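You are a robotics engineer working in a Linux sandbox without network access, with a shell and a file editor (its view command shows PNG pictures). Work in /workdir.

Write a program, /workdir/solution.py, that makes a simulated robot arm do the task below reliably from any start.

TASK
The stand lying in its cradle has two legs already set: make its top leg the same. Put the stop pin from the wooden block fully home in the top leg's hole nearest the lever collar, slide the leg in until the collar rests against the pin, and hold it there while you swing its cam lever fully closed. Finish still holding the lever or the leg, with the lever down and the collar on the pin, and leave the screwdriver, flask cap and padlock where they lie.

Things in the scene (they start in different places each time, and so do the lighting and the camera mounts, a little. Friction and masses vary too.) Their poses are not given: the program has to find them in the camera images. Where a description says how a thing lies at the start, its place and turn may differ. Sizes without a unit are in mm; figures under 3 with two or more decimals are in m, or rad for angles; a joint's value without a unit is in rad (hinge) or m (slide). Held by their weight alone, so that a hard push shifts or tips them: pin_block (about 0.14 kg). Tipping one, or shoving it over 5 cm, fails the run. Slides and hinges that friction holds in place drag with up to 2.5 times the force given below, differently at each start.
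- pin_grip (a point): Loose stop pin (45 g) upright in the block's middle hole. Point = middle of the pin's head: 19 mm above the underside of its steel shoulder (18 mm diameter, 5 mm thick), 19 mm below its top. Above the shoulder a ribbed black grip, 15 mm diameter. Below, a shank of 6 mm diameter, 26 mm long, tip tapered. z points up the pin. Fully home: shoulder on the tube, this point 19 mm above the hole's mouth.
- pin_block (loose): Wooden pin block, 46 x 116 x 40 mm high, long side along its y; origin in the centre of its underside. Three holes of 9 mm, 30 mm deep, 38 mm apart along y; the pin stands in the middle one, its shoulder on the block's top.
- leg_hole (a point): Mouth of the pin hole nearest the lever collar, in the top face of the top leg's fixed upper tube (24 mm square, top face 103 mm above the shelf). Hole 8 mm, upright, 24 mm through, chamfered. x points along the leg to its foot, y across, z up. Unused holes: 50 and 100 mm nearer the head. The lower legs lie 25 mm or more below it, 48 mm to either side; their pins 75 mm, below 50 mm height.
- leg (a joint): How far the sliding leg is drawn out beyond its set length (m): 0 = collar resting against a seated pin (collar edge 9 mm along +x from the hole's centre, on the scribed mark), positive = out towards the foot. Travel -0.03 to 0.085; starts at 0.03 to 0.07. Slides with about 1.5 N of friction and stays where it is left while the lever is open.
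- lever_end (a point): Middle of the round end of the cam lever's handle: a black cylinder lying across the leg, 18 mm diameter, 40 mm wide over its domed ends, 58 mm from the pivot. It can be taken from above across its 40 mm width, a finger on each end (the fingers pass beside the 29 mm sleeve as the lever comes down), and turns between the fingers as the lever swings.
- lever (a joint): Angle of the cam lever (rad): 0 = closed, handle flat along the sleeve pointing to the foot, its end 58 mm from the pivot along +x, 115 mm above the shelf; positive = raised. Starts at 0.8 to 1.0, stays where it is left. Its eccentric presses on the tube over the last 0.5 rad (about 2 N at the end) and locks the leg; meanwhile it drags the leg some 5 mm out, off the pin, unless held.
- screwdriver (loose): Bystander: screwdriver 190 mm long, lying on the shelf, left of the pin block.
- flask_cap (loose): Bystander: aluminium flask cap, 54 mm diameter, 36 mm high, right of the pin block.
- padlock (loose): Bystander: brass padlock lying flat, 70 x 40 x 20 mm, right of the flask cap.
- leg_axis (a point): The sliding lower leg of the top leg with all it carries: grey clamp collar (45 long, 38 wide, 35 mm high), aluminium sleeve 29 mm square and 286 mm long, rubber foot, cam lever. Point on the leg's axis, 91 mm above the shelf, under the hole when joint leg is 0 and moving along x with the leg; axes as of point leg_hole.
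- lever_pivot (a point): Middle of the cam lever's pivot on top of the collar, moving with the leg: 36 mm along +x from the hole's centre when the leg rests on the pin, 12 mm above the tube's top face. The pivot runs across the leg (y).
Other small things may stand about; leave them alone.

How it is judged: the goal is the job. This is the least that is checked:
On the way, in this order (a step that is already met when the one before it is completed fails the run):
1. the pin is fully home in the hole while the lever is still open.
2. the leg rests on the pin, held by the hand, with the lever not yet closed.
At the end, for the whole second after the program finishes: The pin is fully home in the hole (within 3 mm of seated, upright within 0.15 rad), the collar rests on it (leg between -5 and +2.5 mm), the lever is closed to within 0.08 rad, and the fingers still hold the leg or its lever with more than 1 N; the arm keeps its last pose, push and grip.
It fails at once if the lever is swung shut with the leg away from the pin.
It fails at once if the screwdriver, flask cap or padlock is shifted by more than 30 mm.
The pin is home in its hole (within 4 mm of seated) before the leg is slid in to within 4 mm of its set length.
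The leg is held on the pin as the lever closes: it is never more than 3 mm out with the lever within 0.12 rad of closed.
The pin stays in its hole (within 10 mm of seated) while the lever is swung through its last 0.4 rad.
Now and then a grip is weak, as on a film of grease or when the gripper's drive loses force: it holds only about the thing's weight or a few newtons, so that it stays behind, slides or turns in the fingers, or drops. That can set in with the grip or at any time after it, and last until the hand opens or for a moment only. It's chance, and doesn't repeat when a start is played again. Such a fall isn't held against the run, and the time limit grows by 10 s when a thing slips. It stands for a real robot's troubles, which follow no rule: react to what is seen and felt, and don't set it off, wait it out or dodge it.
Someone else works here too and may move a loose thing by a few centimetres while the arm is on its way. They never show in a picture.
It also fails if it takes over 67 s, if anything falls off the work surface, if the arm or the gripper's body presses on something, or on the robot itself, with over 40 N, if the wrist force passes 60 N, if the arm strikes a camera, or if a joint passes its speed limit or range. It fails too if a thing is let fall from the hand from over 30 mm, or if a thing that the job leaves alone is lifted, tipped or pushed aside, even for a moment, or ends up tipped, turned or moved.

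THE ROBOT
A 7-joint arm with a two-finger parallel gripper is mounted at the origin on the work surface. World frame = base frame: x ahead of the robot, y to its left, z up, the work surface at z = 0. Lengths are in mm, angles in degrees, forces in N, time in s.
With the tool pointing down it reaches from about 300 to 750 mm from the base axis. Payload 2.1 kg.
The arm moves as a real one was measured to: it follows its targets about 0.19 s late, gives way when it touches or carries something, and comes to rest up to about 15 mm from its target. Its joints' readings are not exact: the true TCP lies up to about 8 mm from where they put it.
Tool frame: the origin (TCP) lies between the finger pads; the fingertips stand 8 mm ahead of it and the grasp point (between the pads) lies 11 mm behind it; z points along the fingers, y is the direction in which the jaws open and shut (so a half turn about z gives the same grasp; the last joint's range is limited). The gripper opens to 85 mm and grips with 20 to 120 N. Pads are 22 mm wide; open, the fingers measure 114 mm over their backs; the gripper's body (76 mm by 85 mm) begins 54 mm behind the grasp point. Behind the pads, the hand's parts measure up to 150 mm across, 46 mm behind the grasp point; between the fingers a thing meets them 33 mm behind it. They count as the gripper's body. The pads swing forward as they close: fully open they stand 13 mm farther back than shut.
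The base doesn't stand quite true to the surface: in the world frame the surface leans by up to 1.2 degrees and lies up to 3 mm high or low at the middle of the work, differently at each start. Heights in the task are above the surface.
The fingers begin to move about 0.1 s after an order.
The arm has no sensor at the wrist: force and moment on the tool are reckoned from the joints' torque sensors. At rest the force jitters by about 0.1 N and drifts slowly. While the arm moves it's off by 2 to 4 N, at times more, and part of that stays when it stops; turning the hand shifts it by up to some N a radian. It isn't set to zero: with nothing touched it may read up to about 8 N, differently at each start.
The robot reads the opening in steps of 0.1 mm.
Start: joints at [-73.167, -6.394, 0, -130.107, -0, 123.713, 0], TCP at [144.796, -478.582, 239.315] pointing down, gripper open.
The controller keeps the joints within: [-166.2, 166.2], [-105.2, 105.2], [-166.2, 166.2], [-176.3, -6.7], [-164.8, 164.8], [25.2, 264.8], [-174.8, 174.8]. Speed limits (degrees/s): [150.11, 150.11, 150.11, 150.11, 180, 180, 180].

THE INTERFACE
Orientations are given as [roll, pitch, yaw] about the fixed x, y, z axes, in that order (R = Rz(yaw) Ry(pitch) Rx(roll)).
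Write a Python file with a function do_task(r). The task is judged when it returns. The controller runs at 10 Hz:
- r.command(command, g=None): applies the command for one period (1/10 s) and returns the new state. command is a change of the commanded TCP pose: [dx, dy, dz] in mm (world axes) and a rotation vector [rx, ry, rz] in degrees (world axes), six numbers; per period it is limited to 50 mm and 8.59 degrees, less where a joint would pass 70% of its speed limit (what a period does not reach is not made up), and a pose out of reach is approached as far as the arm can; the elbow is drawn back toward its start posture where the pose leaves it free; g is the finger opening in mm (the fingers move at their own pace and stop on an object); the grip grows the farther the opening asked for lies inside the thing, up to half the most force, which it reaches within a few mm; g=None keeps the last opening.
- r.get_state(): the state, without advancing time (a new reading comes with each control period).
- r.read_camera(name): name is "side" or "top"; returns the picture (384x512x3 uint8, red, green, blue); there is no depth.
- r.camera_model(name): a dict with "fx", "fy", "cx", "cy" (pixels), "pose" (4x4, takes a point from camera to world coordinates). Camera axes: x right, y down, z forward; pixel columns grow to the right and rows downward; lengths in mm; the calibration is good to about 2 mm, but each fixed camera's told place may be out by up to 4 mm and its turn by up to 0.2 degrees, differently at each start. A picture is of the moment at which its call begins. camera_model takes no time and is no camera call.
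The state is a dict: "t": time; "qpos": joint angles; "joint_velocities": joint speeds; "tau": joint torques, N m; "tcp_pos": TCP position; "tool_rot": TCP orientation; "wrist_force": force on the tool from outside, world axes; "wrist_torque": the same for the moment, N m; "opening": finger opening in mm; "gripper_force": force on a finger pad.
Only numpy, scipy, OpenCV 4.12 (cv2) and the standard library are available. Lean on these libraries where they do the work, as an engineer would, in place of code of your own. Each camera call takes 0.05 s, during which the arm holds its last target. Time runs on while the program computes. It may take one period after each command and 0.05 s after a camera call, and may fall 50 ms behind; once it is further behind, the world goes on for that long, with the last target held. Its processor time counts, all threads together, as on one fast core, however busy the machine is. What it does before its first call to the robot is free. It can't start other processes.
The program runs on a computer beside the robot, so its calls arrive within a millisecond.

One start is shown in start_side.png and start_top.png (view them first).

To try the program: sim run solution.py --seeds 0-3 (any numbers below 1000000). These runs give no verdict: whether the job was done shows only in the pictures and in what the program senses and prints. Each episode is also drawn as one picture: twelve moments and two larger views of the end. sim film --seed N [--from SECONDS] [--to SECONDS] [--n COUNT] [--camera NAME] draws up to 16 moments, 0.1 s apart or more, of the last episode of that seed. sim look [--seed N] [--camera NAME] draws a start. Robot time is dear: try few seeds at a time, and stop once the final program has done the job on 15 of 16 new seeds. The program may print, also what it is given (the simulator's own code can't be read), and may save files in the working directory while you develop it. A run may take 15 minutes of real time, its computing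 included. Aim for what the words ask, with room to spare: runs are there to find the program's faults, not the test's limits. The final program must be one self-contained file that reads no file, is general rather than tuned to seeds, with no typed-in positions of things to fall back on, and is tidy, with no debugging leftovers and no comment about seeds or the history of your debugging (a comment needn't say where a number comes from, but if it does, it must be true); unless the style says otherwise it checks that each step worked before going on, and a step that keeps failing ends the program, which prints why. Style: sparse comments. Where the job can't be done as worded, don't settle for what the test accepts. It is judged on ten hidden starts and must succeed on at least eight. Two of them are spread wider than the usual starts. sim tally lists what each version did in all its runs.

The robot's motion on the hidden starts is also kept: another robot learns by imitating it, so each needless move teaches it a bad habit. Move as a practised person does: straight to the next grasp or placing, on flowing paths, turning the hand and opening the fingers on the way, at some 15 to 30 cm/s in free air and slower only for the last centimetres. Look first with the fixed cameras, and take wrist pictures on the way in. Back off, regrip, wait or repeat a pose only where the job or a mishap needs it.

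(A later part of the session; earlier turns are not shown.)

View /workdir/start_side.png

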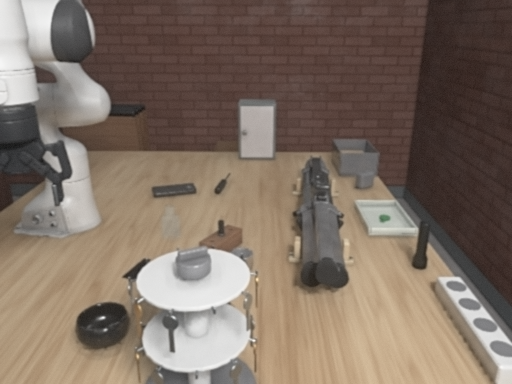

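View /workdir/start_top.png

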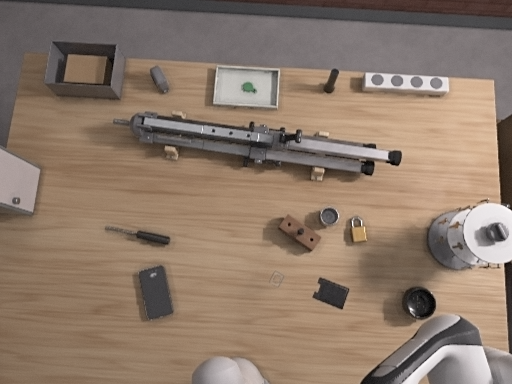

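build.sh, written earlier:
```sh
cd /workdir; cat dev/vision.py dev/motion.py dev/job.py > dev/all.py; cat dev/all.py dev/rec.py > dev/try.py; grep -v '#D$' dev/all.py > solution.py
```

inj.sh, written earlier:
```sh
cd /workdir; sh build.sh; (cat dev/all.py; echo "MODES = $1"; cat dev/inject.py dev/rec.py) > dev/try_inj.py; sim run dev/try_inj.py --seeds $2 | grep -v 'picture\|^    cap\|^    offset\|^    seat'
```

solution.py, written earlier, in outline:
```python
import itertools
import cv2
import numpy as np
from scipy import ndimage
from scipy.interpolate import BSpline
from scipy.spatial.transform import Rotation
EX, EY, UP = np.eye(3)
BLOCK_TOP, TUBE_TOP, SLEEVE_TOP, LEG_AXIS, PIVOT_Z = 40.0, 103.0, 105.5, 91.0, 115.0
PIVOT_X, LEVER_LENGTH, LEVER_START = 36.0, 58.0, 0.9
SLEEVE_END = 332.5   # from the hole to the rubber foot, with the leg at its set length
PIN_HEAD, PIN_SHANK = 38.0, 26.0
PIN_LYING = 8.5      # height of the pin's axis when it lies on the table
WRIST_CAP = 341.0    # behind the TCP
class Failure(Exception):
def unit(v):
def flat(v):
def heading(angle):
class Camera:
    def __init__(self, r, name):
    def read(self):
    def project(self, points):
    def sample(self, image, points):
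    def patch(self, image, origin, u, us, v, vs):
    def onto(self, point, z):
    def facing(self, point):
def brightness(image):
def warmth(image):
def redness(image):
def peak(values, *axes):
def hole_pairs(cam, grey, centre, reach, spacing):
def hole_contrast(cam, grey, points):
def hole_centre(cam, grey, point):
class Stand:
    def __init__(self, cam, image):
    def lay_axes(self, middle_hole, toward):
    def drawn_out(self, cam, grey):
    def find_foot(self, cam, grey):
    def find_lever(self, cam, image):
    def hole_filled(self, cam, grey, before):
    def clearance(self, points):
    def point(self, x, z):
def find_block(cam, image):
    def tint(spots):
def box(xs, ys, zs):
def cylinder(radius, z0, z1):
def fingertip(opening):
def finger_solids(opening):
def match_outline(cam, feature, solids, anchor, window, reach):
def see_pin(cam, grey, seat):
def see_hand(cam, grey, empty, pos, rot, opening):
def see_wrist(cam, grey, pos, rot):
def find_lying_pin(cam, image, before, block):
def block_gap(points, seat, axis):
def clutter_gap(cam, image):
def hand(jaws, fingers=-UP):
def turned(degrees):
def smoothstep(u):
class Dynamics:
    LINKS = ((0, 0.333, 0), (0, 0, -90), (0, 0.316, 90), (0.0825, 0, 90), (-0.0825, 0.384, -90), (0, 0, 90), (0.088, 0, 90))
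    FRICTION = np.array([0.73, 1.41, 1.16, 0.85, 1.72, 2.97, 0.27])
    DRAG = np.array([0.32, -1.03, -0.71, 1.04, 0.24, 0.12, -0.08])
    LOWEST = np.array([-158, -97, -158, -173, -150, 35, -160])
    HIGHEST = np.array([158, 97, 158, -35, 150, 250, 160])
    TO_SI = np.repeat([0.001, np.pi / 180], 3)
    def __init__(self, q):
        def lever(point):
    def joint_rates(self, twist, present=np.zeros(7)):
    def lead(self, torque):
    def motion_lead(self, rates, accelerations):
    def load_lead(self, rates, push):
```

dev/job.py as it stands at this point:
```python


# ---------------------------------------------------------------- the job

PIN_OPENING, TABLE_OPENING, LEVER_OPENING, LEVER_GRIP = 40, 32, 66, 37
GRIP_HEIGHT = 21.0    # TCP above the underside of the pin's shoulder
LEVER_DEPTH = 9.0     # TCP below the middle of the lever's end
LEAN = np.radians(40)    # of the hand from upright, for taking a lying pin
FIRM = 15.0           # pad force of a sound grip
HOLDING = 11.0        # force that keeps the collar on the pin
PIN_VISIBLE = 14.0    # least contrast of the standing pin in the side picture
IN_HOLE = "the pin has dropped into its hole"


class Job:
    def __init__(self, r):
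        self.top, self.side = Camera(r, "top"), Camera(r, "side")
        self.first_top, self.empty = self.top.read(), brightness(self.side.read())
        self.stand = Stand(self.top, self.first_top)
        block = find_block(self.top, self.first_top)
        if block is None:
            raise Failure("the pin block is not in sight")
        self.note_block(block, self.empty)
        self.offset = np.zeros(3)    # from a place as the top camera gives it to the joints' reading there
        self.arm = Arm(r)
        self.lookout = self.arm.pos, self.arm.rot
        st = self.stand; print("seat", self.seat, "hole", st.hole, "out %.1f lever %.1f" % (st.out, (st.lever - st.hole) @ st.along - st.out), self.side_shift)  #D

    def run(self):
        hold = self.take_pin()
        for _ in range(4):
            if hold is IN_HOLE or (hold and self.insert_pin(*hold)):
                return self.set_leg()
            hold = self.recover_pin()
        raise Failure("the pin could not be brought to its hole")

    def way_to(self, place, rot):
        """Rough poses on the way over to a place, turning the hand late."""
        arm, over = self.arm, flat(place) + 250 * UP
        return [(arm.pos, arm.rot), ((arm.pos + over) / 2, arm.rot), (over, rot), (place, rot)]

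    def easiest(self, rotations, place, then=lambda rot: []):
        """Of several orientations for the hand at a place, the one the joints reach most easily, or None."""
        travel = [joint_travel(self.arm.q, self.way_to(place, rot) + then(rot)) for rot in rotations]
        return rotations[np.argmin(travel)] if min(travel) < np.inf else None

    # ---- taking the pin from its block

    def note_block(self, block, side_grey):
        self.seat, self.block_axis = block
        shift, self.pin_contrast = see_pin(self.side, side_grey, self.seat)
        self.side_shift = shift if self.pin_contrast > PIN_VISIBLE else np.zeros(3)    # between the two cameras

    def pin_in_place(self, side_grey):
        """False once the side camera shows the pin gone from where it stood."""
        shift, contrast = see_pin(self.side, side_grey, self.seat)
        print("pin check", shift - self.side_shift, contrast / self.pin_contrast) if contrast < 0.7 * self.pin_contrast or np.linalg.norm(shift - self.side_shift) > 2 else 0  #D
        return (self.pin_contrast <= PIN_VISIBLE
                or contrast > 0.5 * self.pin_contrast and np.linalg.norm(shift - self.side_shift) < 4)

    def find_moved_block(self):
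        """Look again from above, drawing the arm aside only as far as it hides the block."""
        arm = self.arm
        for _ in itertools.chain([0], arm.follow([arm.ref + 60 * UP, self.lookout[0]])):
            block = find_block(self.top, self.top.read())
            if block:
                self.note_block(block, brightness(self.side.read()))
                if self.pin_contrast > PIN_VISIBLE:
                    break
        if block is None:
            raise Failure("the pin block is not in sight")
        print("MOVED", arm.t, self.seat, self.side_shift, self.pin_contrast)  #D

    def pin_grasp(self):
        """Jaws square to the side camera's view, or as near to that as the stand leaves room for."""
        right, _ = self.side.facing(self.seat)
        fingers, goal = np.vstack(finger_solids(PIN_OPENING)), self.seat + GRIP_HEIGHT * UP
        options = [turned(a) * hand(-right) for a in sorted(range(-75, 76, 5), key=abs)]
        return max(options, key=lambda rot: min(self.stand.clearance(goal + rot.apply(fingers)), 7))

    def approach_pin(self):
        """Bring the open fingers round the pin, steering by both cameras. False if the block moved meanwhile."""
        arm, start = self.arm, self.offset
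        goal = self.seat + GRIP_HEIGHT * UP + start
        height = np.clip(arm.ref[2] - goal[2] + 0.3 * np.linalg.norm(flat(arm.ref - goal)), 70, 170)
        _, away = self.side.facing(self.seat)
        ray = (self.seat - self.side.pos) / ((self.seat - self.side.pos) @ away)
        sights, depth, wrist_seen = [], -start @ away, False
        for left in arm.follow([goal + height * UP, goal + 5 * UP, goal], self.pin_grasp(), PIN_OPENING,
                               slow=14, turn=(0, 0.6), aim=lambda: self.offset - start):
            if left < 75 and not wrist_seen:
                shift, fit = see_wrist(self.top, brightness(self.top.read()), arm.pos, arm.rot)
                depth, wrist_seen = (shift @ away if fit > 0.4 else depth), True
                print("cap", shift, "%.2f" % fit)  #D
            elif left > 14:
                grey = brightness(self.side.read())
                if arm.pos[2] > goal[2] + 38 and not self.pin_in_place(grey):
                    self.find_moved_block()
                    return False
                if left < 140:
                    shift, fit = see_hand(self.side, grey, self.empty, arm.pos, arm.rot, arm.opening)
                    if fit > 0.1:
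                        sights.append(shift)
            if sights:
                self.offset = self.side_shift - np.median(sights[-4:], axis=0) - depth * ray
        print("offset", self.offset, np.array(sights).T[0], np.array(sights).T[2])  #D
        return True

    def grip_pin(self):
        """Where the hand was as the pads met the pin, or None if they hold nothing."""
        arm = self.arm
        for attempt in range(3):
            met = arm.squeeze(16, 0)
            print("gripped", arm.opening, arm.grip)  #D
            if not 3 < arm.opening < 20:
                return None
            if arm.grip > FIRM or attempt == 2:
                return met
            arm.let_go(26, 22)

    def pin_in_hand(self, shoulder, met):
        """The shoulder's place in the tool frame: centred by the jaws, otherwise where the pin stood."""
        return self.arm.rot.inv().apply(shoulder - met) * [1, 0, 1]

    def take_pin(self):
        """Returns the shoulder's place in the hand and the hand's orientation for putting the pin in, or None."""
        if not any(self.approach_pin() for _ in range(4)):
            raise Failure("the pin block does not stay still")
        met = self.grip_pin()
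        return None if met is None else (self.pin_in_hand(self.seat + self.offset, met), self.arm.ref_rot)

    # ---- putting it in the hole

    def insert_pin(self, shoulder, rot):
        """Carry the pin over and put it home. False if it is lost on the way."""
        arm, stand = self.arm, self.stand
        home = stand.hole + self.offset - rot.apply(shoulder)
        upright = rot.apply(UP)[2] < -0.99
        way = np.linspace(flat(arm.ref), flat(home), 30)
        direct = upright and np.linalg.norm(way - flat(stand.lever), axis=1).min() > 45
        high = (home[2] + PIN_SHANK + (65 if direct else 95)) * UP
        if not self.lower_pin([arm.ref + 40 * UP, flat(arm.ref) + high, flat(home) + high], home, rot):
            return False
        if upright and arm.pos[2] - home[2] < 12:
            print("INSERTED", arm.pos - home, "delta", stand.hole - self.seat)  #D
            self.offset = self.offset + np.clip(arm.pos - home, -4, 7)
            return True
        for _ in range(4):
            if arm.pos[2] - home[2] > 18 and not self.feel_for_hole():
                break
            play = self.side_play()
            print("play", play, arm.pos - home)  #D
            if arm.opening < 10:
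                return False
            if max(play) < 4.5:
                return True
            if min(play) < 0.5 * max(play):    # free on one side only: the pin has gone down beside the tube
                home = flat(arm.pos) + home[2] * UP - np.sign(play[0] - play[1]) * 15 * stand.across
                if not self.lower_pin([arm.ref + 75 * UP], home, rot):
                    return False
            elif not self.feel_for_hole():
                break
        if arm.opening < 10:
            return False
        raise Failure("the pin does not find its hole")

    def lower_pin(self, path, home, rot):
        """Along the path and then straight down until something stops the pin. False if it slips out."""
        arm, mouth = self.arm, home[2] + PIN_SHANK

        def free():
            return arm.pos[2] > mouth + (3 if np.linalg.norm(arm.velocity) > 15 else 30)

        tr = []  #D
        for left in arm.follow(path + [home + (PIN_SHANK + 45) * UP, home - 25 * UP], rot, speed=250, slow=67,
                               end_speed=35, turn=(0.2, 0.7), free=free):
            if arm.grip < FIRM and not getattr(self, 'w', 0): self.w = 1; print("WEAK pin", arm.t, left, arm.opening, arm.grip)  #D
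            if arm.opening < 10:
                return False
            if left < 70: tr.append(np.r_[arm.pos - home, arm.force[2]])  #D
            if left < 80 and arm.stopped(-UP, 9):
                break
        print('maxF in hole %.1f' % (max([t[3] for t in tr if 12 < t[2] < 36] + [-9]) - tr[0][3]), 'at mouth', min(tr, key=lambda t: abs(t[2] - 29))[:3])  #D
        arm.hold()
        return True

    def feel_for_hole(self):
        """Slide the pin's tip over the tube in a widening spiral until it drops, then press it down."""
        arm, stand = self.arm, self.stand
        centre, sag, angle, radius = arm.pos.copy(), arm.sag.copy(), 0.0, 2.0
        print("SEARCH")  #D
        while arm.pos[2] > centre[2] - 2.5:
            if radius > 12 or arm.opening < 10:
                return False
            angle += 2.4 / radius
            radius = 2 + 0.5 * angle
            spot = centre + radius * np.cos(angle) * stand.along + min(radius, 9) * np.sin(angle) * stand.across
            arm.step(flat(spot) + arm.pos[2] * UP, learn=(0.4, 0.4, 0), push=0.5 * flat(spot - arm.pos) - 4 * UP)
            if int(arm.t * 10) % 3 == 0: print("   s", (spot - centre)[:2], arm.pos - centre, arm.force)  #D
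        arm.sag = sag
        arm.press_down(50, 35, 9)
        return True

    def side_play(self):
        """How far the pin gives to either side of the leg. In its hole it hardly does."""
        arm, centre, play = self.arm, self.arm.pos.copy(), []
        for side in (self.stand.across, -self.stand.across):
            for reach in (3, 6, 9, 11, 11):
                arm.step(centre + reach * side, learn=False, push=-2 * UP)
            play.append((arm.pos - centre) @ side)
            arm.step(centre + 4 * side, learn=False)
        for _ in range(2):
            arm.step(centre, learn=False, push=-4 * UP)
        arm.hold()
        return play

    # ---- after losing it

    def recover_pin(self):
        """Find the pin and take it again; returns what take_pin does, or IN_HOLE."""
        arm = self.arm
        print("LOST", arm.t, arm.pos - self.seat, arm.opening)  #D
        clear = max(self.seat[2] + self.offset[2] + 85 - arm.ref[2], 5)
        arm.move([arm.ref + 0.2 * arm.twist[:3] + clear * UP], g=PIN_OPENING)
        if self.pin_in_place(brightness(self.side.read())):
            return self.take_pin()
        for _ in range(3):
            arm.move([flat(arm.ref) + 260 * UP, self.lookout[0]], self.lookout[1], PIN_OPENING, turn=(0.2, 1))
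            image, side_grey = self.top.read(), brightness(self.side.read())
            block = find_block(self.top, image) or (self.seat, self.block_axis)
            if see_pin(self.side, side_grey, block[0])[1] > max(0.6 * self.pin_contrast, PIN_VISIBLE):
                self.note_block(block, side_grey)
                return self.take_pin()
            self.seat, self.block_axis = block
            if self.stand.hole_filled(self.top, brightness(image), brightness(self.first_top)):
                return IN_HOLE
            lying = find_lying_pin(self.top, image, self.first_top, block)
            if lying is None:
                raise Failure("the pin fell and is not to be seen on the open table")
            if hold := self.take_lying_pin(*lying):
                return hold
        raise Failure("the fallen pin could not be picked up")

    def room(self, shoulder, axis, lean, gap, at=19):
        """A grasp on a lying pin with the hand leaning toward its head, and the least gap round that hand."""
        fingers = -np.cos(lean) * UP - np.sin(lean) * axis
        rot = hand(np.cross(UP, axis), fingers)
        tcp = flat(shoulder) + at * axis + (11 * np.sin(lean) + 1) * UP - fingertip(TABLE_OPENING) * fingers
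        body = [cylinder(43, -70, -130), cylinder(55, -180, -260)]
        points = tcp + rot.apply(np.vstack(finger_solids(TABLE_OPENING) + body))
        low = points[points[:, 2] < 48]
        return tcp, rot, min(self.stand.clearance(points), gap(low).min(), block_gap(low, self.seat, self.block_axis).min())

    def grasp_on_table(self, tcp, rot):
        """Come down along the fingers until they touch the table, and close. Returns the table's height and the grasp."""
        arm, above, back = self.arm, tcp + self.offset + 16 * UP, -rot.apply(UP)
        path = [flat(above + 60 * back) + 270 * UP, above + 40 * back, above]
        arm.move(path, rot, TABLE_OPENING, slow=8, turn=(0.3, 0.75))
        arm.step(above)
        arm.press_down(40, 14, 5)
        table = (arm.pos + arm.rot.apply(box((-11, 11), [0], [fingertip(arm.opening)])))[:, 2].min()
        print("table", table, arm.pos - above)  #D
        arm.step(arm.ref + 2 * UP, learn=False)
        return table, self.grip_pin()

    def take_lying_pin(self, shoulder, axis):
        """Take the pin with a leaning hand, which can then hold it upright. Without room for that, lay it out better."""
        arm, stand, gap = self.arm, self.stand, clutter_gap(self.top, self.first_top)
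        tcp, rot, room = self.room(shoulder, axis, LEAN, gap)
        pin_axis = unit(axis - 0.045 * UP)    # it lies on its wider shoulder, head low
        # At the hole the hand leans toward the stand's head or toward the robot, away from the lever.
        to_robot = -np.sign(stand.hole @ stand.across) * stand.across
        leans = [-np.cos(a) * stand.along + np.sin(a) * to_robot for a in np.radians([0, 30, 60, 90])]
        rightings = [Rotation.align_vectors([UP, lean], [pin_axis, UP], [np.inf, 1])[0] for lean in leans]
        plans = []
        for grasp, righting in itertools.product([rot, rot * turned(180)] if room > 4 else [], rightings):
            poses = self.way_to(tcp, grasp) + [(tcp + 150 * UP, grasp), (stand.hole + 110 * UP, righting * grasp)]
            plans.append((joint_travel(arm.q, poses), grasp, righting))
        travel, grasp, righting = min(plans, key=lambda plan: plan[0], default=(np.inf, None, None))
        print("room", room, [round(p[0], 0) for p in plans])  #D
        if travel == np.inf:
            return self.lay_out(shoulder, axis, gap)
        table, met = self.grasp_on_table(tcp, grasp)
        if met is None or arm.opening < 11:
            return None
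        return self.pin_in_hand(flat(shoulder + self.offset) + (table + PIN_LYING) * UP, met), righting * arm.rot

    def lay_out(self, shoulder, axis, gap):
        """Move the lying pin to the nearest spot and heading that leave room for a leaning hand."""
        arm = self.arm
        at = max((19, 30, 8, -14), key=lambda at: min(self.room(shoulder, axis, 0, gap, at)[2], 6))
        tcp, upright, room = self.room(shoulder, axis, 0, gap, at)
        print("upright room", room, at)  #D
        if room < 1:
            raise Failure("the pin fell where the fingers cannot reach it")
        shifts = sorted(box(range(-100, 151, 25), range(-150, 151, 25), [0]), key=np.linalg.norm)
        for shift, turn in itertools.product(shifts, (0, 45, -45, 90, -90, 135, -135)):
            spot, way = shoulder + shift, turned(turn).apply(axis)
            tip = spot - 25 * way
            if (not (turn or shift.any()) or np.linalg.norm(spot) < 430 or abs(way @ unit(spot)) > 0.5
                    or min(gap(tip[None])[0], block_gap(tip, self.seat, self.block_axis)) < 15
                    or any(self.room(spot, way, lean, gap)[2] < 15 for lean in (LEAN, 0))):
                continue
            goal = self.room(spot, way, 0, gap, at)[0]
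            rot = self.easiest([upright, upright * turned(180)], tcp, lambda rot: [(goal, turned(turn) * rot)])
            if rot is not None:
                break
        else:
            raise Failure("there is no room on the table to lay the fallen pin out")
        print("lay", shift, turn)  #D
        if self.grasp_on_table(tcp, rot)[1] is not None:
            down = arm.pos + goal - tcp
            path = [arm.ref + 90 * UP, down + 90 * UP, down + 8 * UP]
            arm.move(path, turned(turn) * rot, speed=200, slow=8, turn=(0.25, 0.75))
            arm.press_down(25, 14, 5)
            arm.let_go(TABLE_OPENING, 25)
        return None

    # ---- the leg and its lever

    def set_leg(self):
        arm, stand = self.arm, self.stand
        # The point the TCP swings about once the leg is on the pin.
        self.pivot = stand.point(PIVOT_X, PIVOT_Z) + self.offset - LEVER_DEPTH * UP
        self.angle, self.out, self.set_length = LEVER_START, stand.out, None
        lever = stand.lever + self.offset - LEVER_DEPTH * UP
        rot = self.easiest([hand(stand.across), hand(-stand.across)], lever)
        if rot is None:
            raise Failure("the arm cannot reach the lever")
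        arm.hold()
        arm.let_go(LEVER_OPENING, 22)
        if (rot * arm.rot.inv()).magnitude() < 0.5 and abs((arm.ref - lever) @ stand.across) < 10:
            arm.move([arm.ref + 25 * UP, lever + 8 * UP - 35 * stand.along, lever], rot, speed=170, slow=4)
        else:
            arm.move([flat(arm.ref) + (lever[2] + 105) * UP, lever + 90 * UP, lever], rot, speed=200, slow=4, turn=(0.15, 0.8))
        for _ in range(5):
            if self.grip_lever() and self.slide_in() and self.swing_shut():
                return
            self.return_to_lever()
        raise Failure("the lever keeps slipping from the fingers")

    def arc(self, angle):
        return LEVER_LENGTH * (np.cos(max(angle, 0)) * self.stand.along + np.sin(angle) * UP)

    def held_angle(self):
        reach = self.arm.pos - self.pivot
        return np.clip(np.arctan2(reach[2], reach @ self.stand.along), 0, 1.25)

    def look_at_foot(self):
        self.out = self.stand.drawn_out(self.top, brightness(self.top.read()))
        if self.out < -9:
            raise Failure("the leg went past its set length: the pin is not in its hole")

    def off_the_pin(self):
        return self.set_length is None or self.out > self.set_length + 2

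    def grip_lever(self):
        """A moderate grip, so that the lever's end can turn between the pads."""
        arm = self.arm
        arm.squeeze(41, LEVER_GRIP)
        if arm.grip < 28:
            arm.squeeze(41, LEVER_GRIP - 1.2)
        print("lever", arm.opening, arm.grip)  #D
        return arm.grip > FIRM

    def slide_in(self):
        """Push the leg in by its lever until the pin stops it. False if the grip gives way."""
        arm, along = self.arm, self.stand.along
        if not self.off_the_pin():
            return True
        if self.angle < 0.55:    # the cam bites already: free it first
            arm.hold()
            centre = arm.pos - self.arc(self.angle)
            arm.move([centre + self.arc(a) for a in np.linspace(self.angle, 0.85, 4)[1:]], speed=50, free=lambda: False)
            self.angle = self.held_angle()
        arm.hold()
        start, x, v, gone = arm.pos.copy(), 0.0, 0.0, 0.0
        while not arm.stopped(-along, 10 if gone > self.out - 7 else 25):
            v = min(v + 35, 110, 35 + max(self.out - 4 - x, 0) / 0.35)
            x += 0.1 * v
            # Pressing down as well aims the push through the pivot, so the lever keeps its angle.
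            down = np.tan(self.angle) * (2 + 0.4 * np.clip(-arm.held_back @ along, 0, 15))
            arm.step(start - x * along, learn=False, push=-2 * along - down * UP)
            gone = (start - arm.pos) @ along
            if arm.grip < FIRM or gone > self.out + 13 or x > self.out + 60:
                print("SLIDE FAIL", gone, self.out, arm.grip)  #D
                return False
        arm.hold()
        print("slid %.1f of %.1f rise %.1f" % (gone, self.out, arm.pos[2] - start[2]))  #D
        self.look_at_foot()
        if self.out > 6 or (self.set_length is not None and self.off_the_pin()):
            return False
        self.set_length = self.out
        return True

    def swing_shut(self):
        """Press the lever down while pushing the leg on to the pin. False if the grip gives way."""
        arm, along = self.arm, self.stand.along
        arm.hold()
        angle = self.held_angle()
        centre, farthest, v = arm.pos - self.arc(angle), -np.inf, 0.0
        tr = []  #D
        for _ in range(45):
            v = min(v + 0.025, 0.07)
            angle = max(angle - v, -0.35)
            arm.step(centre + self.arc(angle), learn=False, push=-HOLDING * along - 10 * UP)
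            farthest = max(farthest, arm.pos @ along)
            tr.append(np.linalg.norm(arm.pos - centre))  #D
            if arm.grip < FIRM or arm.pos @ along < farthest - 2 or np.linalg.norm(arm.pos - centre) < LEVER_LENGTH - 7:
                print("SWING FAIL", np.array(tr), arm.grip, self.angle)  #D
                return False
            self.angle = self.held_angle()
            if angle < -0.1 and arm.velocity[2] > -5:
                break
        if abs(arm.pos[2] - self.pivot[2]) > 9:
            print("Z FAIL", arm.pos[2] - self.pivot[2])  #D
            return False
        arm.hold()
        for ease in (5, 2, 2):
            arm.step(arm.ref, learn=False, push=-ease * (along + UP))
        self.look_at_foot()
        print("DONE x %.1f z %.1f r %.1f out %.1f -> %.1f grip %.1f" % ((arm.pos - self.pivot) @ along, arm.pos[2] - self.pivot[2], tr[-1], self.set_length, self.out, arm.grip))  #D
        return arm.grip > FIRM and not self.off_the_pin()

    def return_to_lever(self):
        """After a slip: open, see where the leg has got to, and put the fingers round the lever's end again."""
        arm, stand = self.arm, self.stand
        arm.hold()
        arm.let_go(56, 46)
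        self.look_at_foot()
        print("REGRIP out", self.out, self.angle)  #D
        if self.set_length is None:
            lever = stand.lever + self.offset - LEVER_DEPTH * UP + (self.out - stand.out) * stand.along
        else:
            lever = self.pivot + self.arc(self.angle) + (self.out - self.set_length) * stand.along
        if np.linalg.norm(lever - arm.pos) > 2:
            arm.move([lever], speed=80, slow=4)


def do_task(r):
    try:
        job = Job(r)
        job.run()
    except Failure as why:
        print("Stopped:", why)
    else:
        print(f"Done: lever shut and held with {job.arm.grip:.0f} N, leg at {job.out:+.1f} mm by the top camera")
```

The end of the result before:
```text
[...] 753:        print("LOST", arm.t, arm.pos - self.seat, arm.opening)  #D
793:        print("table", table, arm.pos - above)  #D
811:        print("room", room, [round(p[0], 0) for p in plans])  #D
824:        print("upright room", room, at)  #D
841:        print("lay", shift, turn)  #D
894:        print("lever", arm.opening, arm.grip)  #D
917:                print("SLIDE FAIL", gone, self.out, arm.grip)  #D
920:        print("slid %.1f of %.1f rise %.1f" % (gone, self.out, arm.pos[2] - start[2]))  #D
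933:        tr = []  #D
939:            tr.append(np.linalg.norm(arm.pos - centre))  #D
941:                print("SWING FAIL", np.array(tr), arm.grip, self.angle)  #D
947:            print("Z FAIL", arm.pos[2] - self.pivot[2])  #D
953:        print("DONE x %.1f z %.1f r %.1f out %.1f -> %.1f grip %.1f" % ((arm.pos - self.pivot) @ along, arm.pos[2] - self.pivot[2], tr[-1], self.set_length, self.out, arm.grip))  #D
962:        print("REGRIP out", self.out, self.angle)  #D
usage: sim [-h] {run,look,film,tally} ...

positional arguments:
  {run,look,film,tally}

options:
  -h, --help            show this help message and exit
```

```bash
cd /workdir && sed -i 's/learn=(0.4, 0.4, 0), push=0.5 \* flat(spot - arm.pos) - 4 \* UP/learn=(0.3, 0.3, 0), push=0.25 * flat(spot - arm.pos) - 4 * UP/' dev/job.py && grep -n 'learn=(0' dev/job.py && sh inj.sh "{'a5224a':('bias',3,5)}" 12
```

```text
198:            arm.step(flat(spot) + arm.pos[2] * UP, learn=(0.3, 0.3, 0), push=0.25 * flat(spot - arm.pos) - 4 * UP)
seed 12: ran (17.75 s)
  peaks (forces smoothed over 0.04 s; joint_speed as a share of its limit): {'wrist_N': 18.85, 'joint_speed': 0.39}
  printed:
    MODE ('bias', 3, 5)
    gripped 13.104 58.428629636764526
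    maxF in hole 12.6 at mouth [ 0.9 -0.1 29.2]
    SEARCH
       s [ 2.3 -1.3] [ 0.3 -0.  -0. ] [-1.8  2.7 14. ]
       s [-1.2  3.6] [3.6 2.  0.5] [0.9 0.9 6.1]
       s [-4.1 -2.3] [-0.2  2.3  0.3] [2.1 3.8 5.2]
       s [ 2.1 -5. ] [ 0.5 -5.   0.6] [0.4 4.3 4.8]
       s [6.  0.6] [ 4.8 -3.2  0.7] [-0.9  0.8  3.3]
       s [2.  6.3] [5.1 4.5 0.5] [ 1.  -0.1  5.3]
       s [-4.9  5.3] [0.2 6.8 0.4] [3.4 3.3 5.6]
       s [-7.6 -1.2] [-7.6  1.7 -4.3] [3.4 6.8 1.7]
    play [np.float64(1.2738596849066193), np.float64(2.251891026061399)] [-3.8  2.4  4.1]
    lever 37.744 37.22008863463998
    slid 44.6 of 46.1 rise -0.6
    DONE x 57.1 z 3.9 r 55.3 out -2.4 -> -2.5 grip 37.8
    Done: lever shut and held with 38 N, leg at -2.5 mm by the top camera
    END runs/a5224a_57.pkl 16.4
1 run
```

```bash
cd /workdir && sh build.sh && grep -c '#D' solution.py; sim run solution.py --seeds 100-103
```

```text
0
seed 100: ran (15.01 s, 0.06 s of it while the program computed)
  peaks (forces smoothed over 0.04 s; joint_speed as a share of its limit): {'wrist_N': 18.2, 'joint_speed': 0.41}
  printed:
    Done: lever shut and held with 38 N, leg at -1.3 mm by the top camera
seed 101: ran (14.15 s, 0.05 s of it while the program computed)
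  peaks (forces smoothed over 0.04 s; joint_speed as a share of its limit): {'wrist_N': 18.97, 'joint_speed': 0.42}
  printed:
    Done: lever shut and held with 40 N, leg at +0.5 mm by the top camera
seed 102: ran (14.1 s)
  peaks (forces smoothed over 0.04 s; joint_speed as a share of its limit): {'wrist_N': 15.91, 'joint_speed': 0.34}
  printed:
    Done: lever shut and held with 38 N, leg at -1.4 mm by the top camera
seed 103: ran (14.1 s, 0.05 s of it while the program computed)
  peaks (forces smoothed over 0.04 s; joint_speed as a share of its limit): {'wrist_N': 19.26, 'joint_speed': 0.38}
  printed:
    Done: lever shut and held with 38 N, leg at -2.1 mm by the top camera
seed 100 drawn, picture: /workdir/pics/film_66_100.png
seed 101 drawn, picture: /workdir/pics/film_66_101.png
seed 102 drawn, picture: /workdir/pics/film_66_102.png
seed 103 drawn, picture: /workdir/pics/film_66_103.png
4 run
```

View /workdir/pics/film_66_100.png

View /workdir/pics/film_66_103.png

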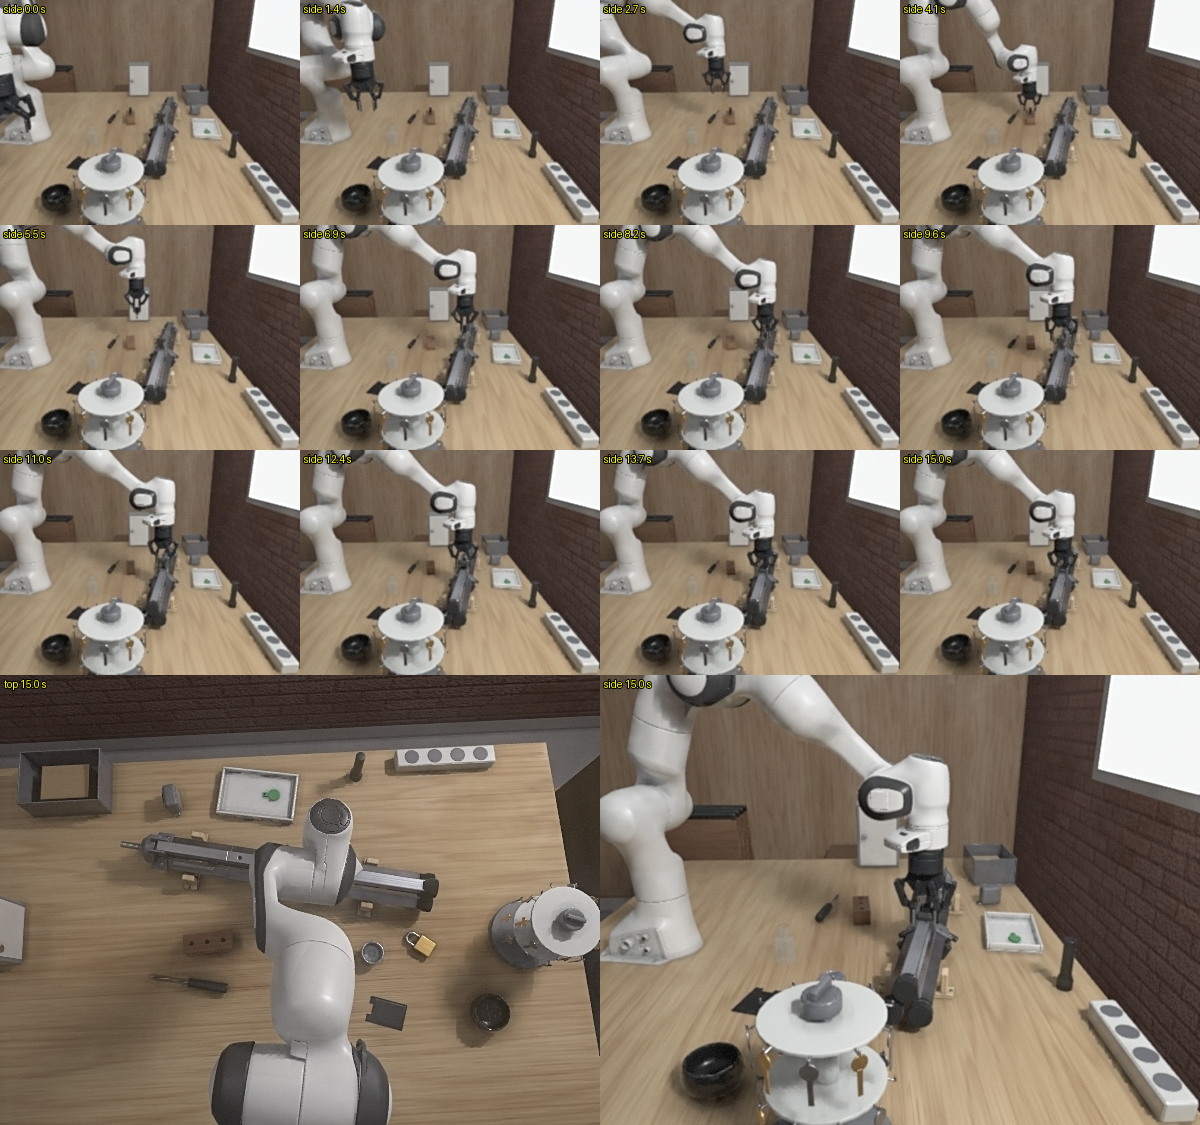

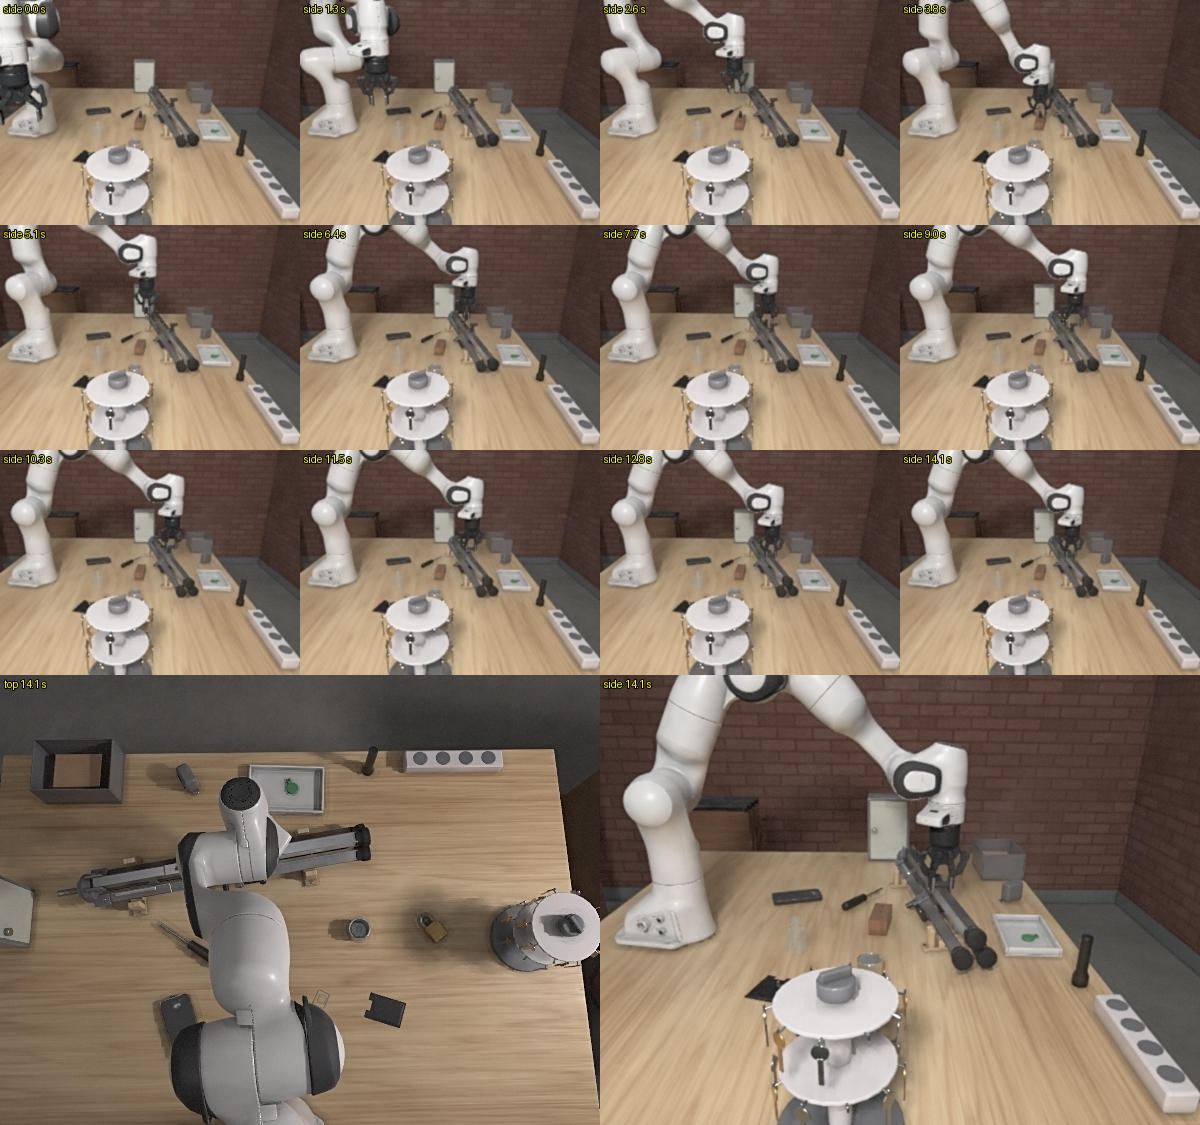

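```bash
cd /workdir && sim run solution.py --seeds 104-109 | grep -v picture
```

```text
seed 104: ran (14.45 s, 0.05 s of it while the program computed)
  peaks (forces smoothed over 0.04 s; joint_speed as a share of its limit): {'wrist_N': 17.63, 'joint_speed': 0.31}
  printed:
    Done: lever shut and held with 39 N, leg at -1.5 mm by the top camera
seed 105: ran (14.4 s)
  peaks (forces smoothed over 0.04 s; joint_speed as a share of its limit): {'wrist_N': 16.49, 'joint_speed': 0.44}
  printed:
    Done: lever shut and held with 38 N, leg at -0.9 mm by the top camera
seed 106: ran (13.95 s, 0.05 s of it while the program computed)
  peaks (forces smoothed over 0.04 s; joint_speed as a share of its limit): {'wrist_N': 17.76, 'joint_speed': 0.31}
  printed:
    Done: lever shut and held with 37 N, leg at -1.1 mm by the top camera
seed 107: ran (13.9 s, 0.05 s of it while the program computed)
  peaks (forces smoothed over 0.04 s; joint_speed as a share of its limit): {'wrist_N': 17.66, 'joint_speed': 0.34}
  printed:
    Done: lever shut and held with 37 N, leg at -1.7 mm by the top camera
seed 108: ran (13.3 s)
  peaks (forces smoothed over 0.04 s; joint_speed as a share of its limit): {'wrist_N': 18.3, 'joint_speed': 0.35}
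  printed:
    Done: lever shut and held with 36 N, leg at +0.5 mm by the top camera
seed 109: ran (13.95 s)
  peaks (forces smoothed over 0.04 s; joint_speed as a share of its limit): {'wrist_N': 17.54, 'joint_speed': 0.34}
  printed:
    Done: lever shut and held with 38 N, leg at -1.2 mm by the top camera
6 run
```

```bash
cd /workdir && sim run solution.py --seeds 110-115 | grep -v picture; sim tally | tail -4
```

```text
seed 110: ran (14.1 s, 0.05 s of it while the program computed)
  peaks (forces smoothed over 0.04 s; joint_speed as a share of its limit): {'wrist_N': 17.85, 'joint_speed': 0.39}
  printed:
    Done: lever shut and held with 39 N, leg at -0.7 mm by the top camera
seed 111: ran (14.8 s, 0.05 s of it while the program computed)
  peaks (forces smoothed over 0.04 s; joint_speed as a share of its limit): {'wrist_N': 19.68, 'joint_speed': 0.39}
  printed:
    Done: lever shut and held with 38 N, leg at -0.4 mm by the top camera
seed 112: ran (14.0 s, 0.05 s of it while the program computed)
  peaks (forces smoothed over 0.04 s; joint_speed as a share of its limit): {'wrist_N': 17.16, 'joint_speed': 0.32}
  printed:
    Done: lever shut and held with 40 N, leg at -1.4 mm by the top camera
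seed 113: ran (13.8 s, 0.05 s of it while the program computed)
  peaks (forces smoothed over 0.04 s; joint_speed as a share of its limit): {'wrist_N': 18.85, 'joint_speed': 0.3}
  printed:
    Done: lever shut and held with 40 N, leg at -0.6 mm by the top camera
seed 114: ran (14.45 s)
  peaks (forces smoothed over 0.04 s; joint_speed as a share of its limit): {'wrist_N': 19.92, 'joint_speed': 0.37}
  printed:
    Done: lever shut and held with 39 N, leg at +0.9 mm by the top camera
seed 115: ran (13.8 s)
  peaks (forces smoothed over 0.04 s; joint_speed as a share of its limit): {'wrist_N': 18.16, 'joint_speed': 0.4}
  printed:
    Done: lever shut and held with 38 N, leg at -2.1 mm by the top camera
6 run
version 15, dev/try_inj.py: 2 runs, on seeds 10,12; peak wrist force 19 N, highest fall 0 mm, largest shift of a thing to be left alone 39 mm
version 16, dev/try.py: 6 runs, on seeds 19-24; peak wrist force 20 N, highest fall 0 mm, largest shift of a thing to be left alone 3 mm
version 17, dev/try_inj.py: 1 runs, on seeds 12; peak wrist force 19 N, highest fall 0 mm, largest shift of a thing to be left alone 1 mm
version 18, solution.py as it stands: 16 runs, on seeds 100-115; peak wrist force 20 N, highest fall 0 mm, largest shift of a thing to be left alone 4 mm
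```

```bash
cd /workdir && ls -t runs | head -40 | tr '\n' ' '; sim film --seed 114 --from 0 --to 15 --n 2 --camera top; cat > /tmp/chk.py <<'E'
import pickle,glob,sys,numpy as np
sys.path.insert(0,'/workdir')
import solution as S
class R:
    def __init__(s,m): s.m=m
    def camera_model(s,n): return s.m
for f in sorted(glob.glob('runs/*.pkl'),key=lambda f:int(f.split('_')[-1][:-4])):
    k=int(f.split('_')[-1][:-4])
    log,top,side=pickle.load(open(f,'rb'))
    pics=[e[2].astype(np.float32) for e in log if e[0]=='pic' and e[1]=='top']
    cam=S.Camera(R(top),'top')
    a,b=S.find_block(cam,pics[0]),S.find_block(cam,pics[-1])
    print(f, round(log[-1][3]['t'],1), None if a is None or b is None else np.round(b[0]-a[0],1))
E
python3 /tmp/chk.py
```

```text
a5224a_57.pkl fdead3_56.pkl df99a1_55.pkl 5fbb4d_54.pkl 2962a9_53.pkl 3e6c1d_52.pkl e23910_51.pkl a5224a_50.pkl 506138_49.pkl 73b089_48.pkl a5224a_47.pkl 506138_46.pkl a5224a_45.pkl 73b089_44.pkl 98a326_43.pkl 506138_42.pkl 506138_41.pkl a5224a_40.pkl 66f688_39.pkl a5224a_38.pkl 74bdaa_37.pkl a4fb59_36.pkl a5224a_35.pkl ec56e2_34.pkl 27fbff_33.pkl 4d8662_32.pkl 74bdaa_31.pkl a4fb59_30.pkl 74bdaa_29.pkl ec56e2_28.pkl 4d8662_27.pkl a5224a_26.pkl 27fbff_25.pkl a4fb59_24.pkl 6142de_23.pkl ec56e2_22.pkl 27fbff_21.pkl 4d8662_20.pkl a5224a_19.pkl 74bdaa_18.pkl picture: /workdir/pics/part_3_114.png
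runs/98a326_0.pkl 15.8 None
runs/86337a_1.pkl 6.5 [-0.  -0.4  0. ]
runs/ca6735_2.pkl 6.5 None
runs/73b089_3.pkl 6.4 [-0.6  0.1  0. ]
runs/66f688_4.pkl 6.4 [-0.5 -0.5  0. ]
runs/ca6735_5.pkl 13.4 None
runs/86337a_6.pkl 16.1 None
runs/73b089_7.pkl 13.5 None
runs/66f688_8.pkl 13.2 [ -24.8 -172.5    0. ]
runs/59a288_9.pkl 12.9 [-0.3 -1.1  0. ]
runs/86337a_10.pkl 13.0 [-0.1 -1.7  0. ]
runs/f17ca4_11.pkl 12.7 None
runs/fae5d1_12.pkl 13.3 None
runs/506138_13.pkl 18.9 [ 0.3 -1.2  0. ]
runs/ef3a14_14.pkl 15.0 [ 0.1 -2.9  0. ]
runs/17e2fe_15.pkl 16.2 [ 0.  -0.2  0. ]
runs/ab4a21_16.pkl 16.1 [-0.1  0.5  0. ]
runs/506138_17.pkl 13.0 None
runs/74bdaa_18.pkl 12.8 None
runs/a5224a_19.pkl 12.6 None
runs/4d8662_20.pkl 13.8 None
runs/27fbff_21.pkl 12.9 None
runs/ec56e2_22.pkl 12.4 [-0.1  0.6  0. ]
runs/6142de_23.pkl 13.2 [-0.7 -0.6  0. ]
runs/a4fb59_24.pkl 12.9 None
runs/27fbff_25.pkl 12.9 None
runs/a5224a_26.pkl 17.5 None
runs/4d8662_27.pkl 18.2 None
runs/ec56e2_28.pkl 12.4 [0.1 0.7 0. ]
runs/74bdaa_29.pkl 16.9 None
runs/a4fb59_30.pkl 20.4 None
runs/74bdaa_31.pkl 8.5 [-1.4 -0.   0. ]
runs/4d8662_32.pkl 9.0 [0.3 0.1 0. ]
runs/27fbff_33.pkl 14.6 None
runs/ec56e2_34.pkl 13.4 [0.  0.8 0. ]
runs/a5224a_35.pkl 24.2 None
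runs/a4fb59_36.pkl 21.6 None
runs/74bdaa_37.pkl 8.1 [-0.3 -1.8  0. ]
runs/a5224a_38.pkl 26.1 [ 0.1 -0.1  0. ]
runs/66f688_39.pkl 43.4 None
runs/a5224a_40.pkl 21.0 [ 0.1 -1.2  0. ]
runs/506138_41.pkl 33.1 [ 0.3 -1.1  0. ]
runs/506138_42.pkl 8.8 [ 0.2 -1.1  0. ]
runs/98a326_43.pkl 16.9 None
runs/73b089_44.pkl 36.2 [ 0.4 -0.1  0. ]
runs/a5224a_45.pkl 45.1 [ 0.  -1.3  0. ]
runs/506138_46.pkl 8.8 [ 0.2 -1.1  0. ]
runs/a5224a_47.pkl 47.5 [-0.  -1.2  0. ]
runs/73b089_48.pkl 46.6 [ 0.3 -0.   0. ]
runs/506138_49.pkl 23.4 None
runs/a5224a_50.pkl 26.6 None
runs/e23910_51.pkl 12.4 None
runs/3e6c1d_52.pkl 13.0 None
runs/2962a9_53.pkl 13.2 None
runs/5fbb4d_54.pkl 12.5 None
runs/df99a1_55.pkl 13.1 None
runs/fdead3_56.pkl 12.6 [ 0.5 -0.1  0. ]
runs/a5224a_57.pkl 16.4 None
```

```bash
cd /workdir && cat > /tmp/v.py <<'E'
import pickle,cv2,numpy as np
rows=[]
for f in ['a5224a_40','506138_41']:
    log,top,side=pickle.load(open(f'runs/{f}.pkl','rb'))
    pics=[e[2] for e in log if e[0]=='pic' and e[1]=='top']
    rows.append(np.hstack([pics[0],pics[-1]]))
cv2.imwrite('/tmp/v.png',cv2.resize(np.vstack(rows)[...,::-1],None,fx=1.4,fy=1.4))
E
python3 /tmp/v.py
```

View /tmp/v.png

View /workdir/pics/part_3_114.png

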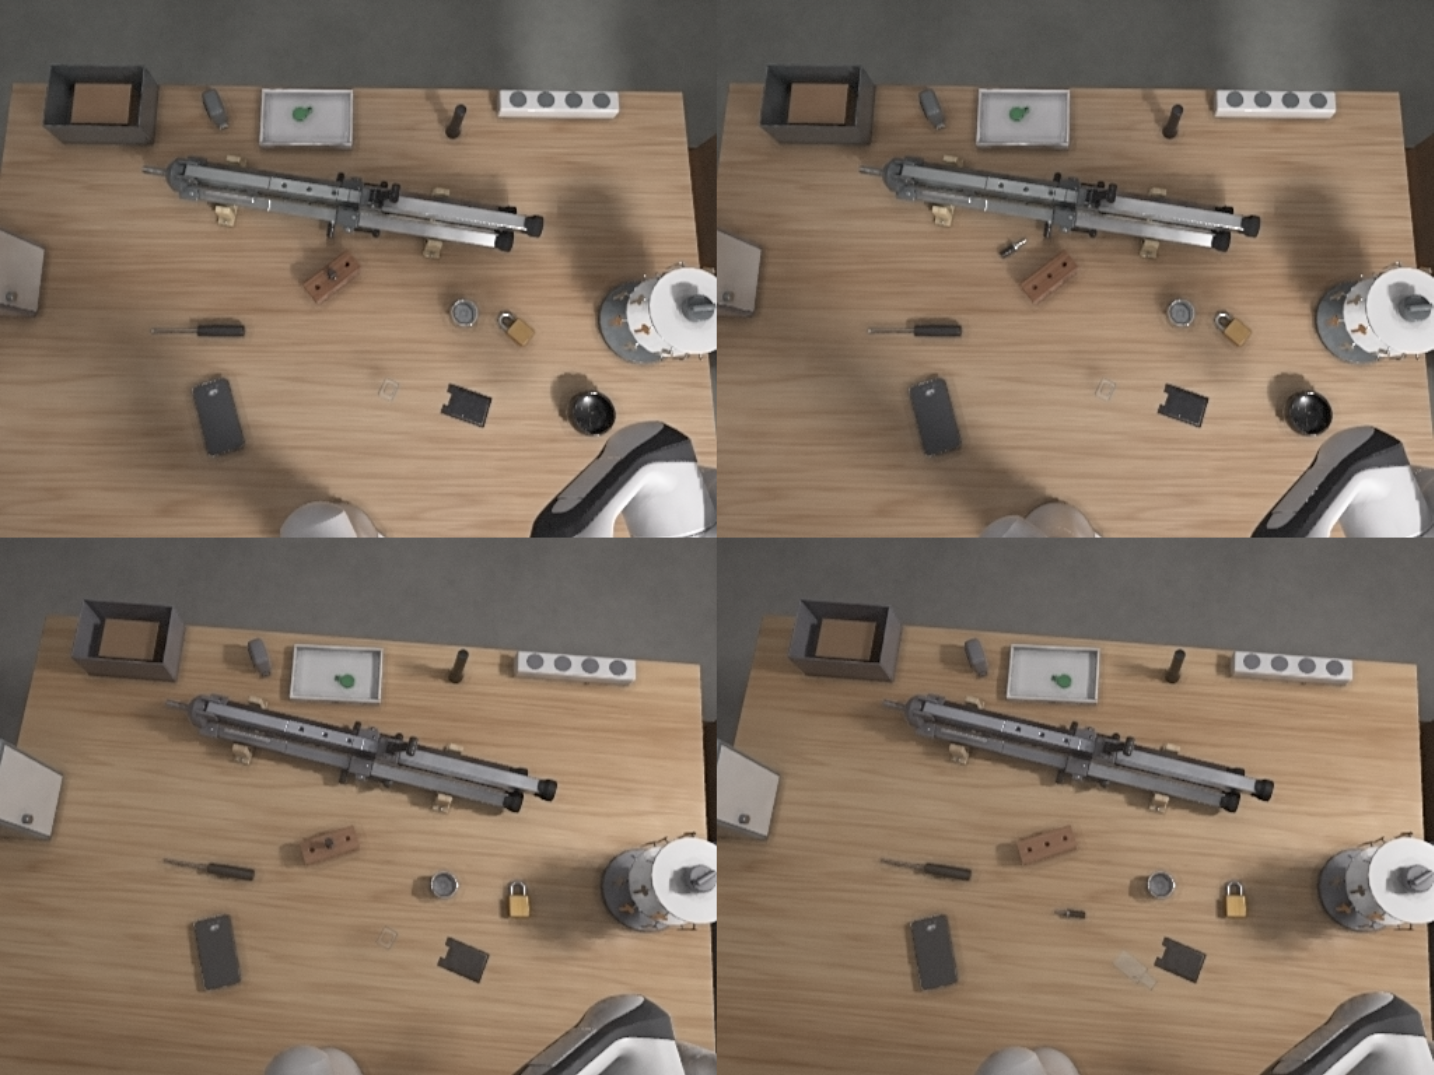

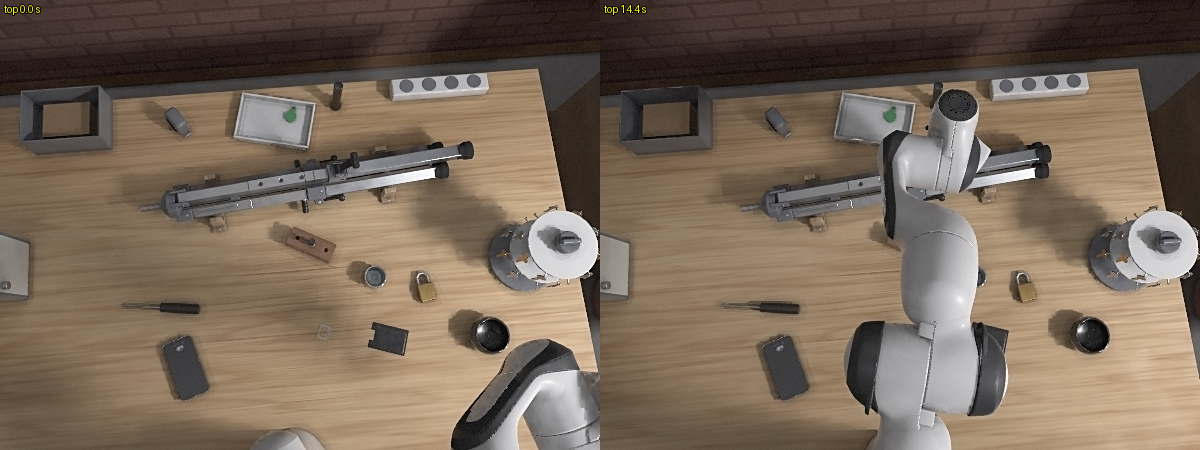

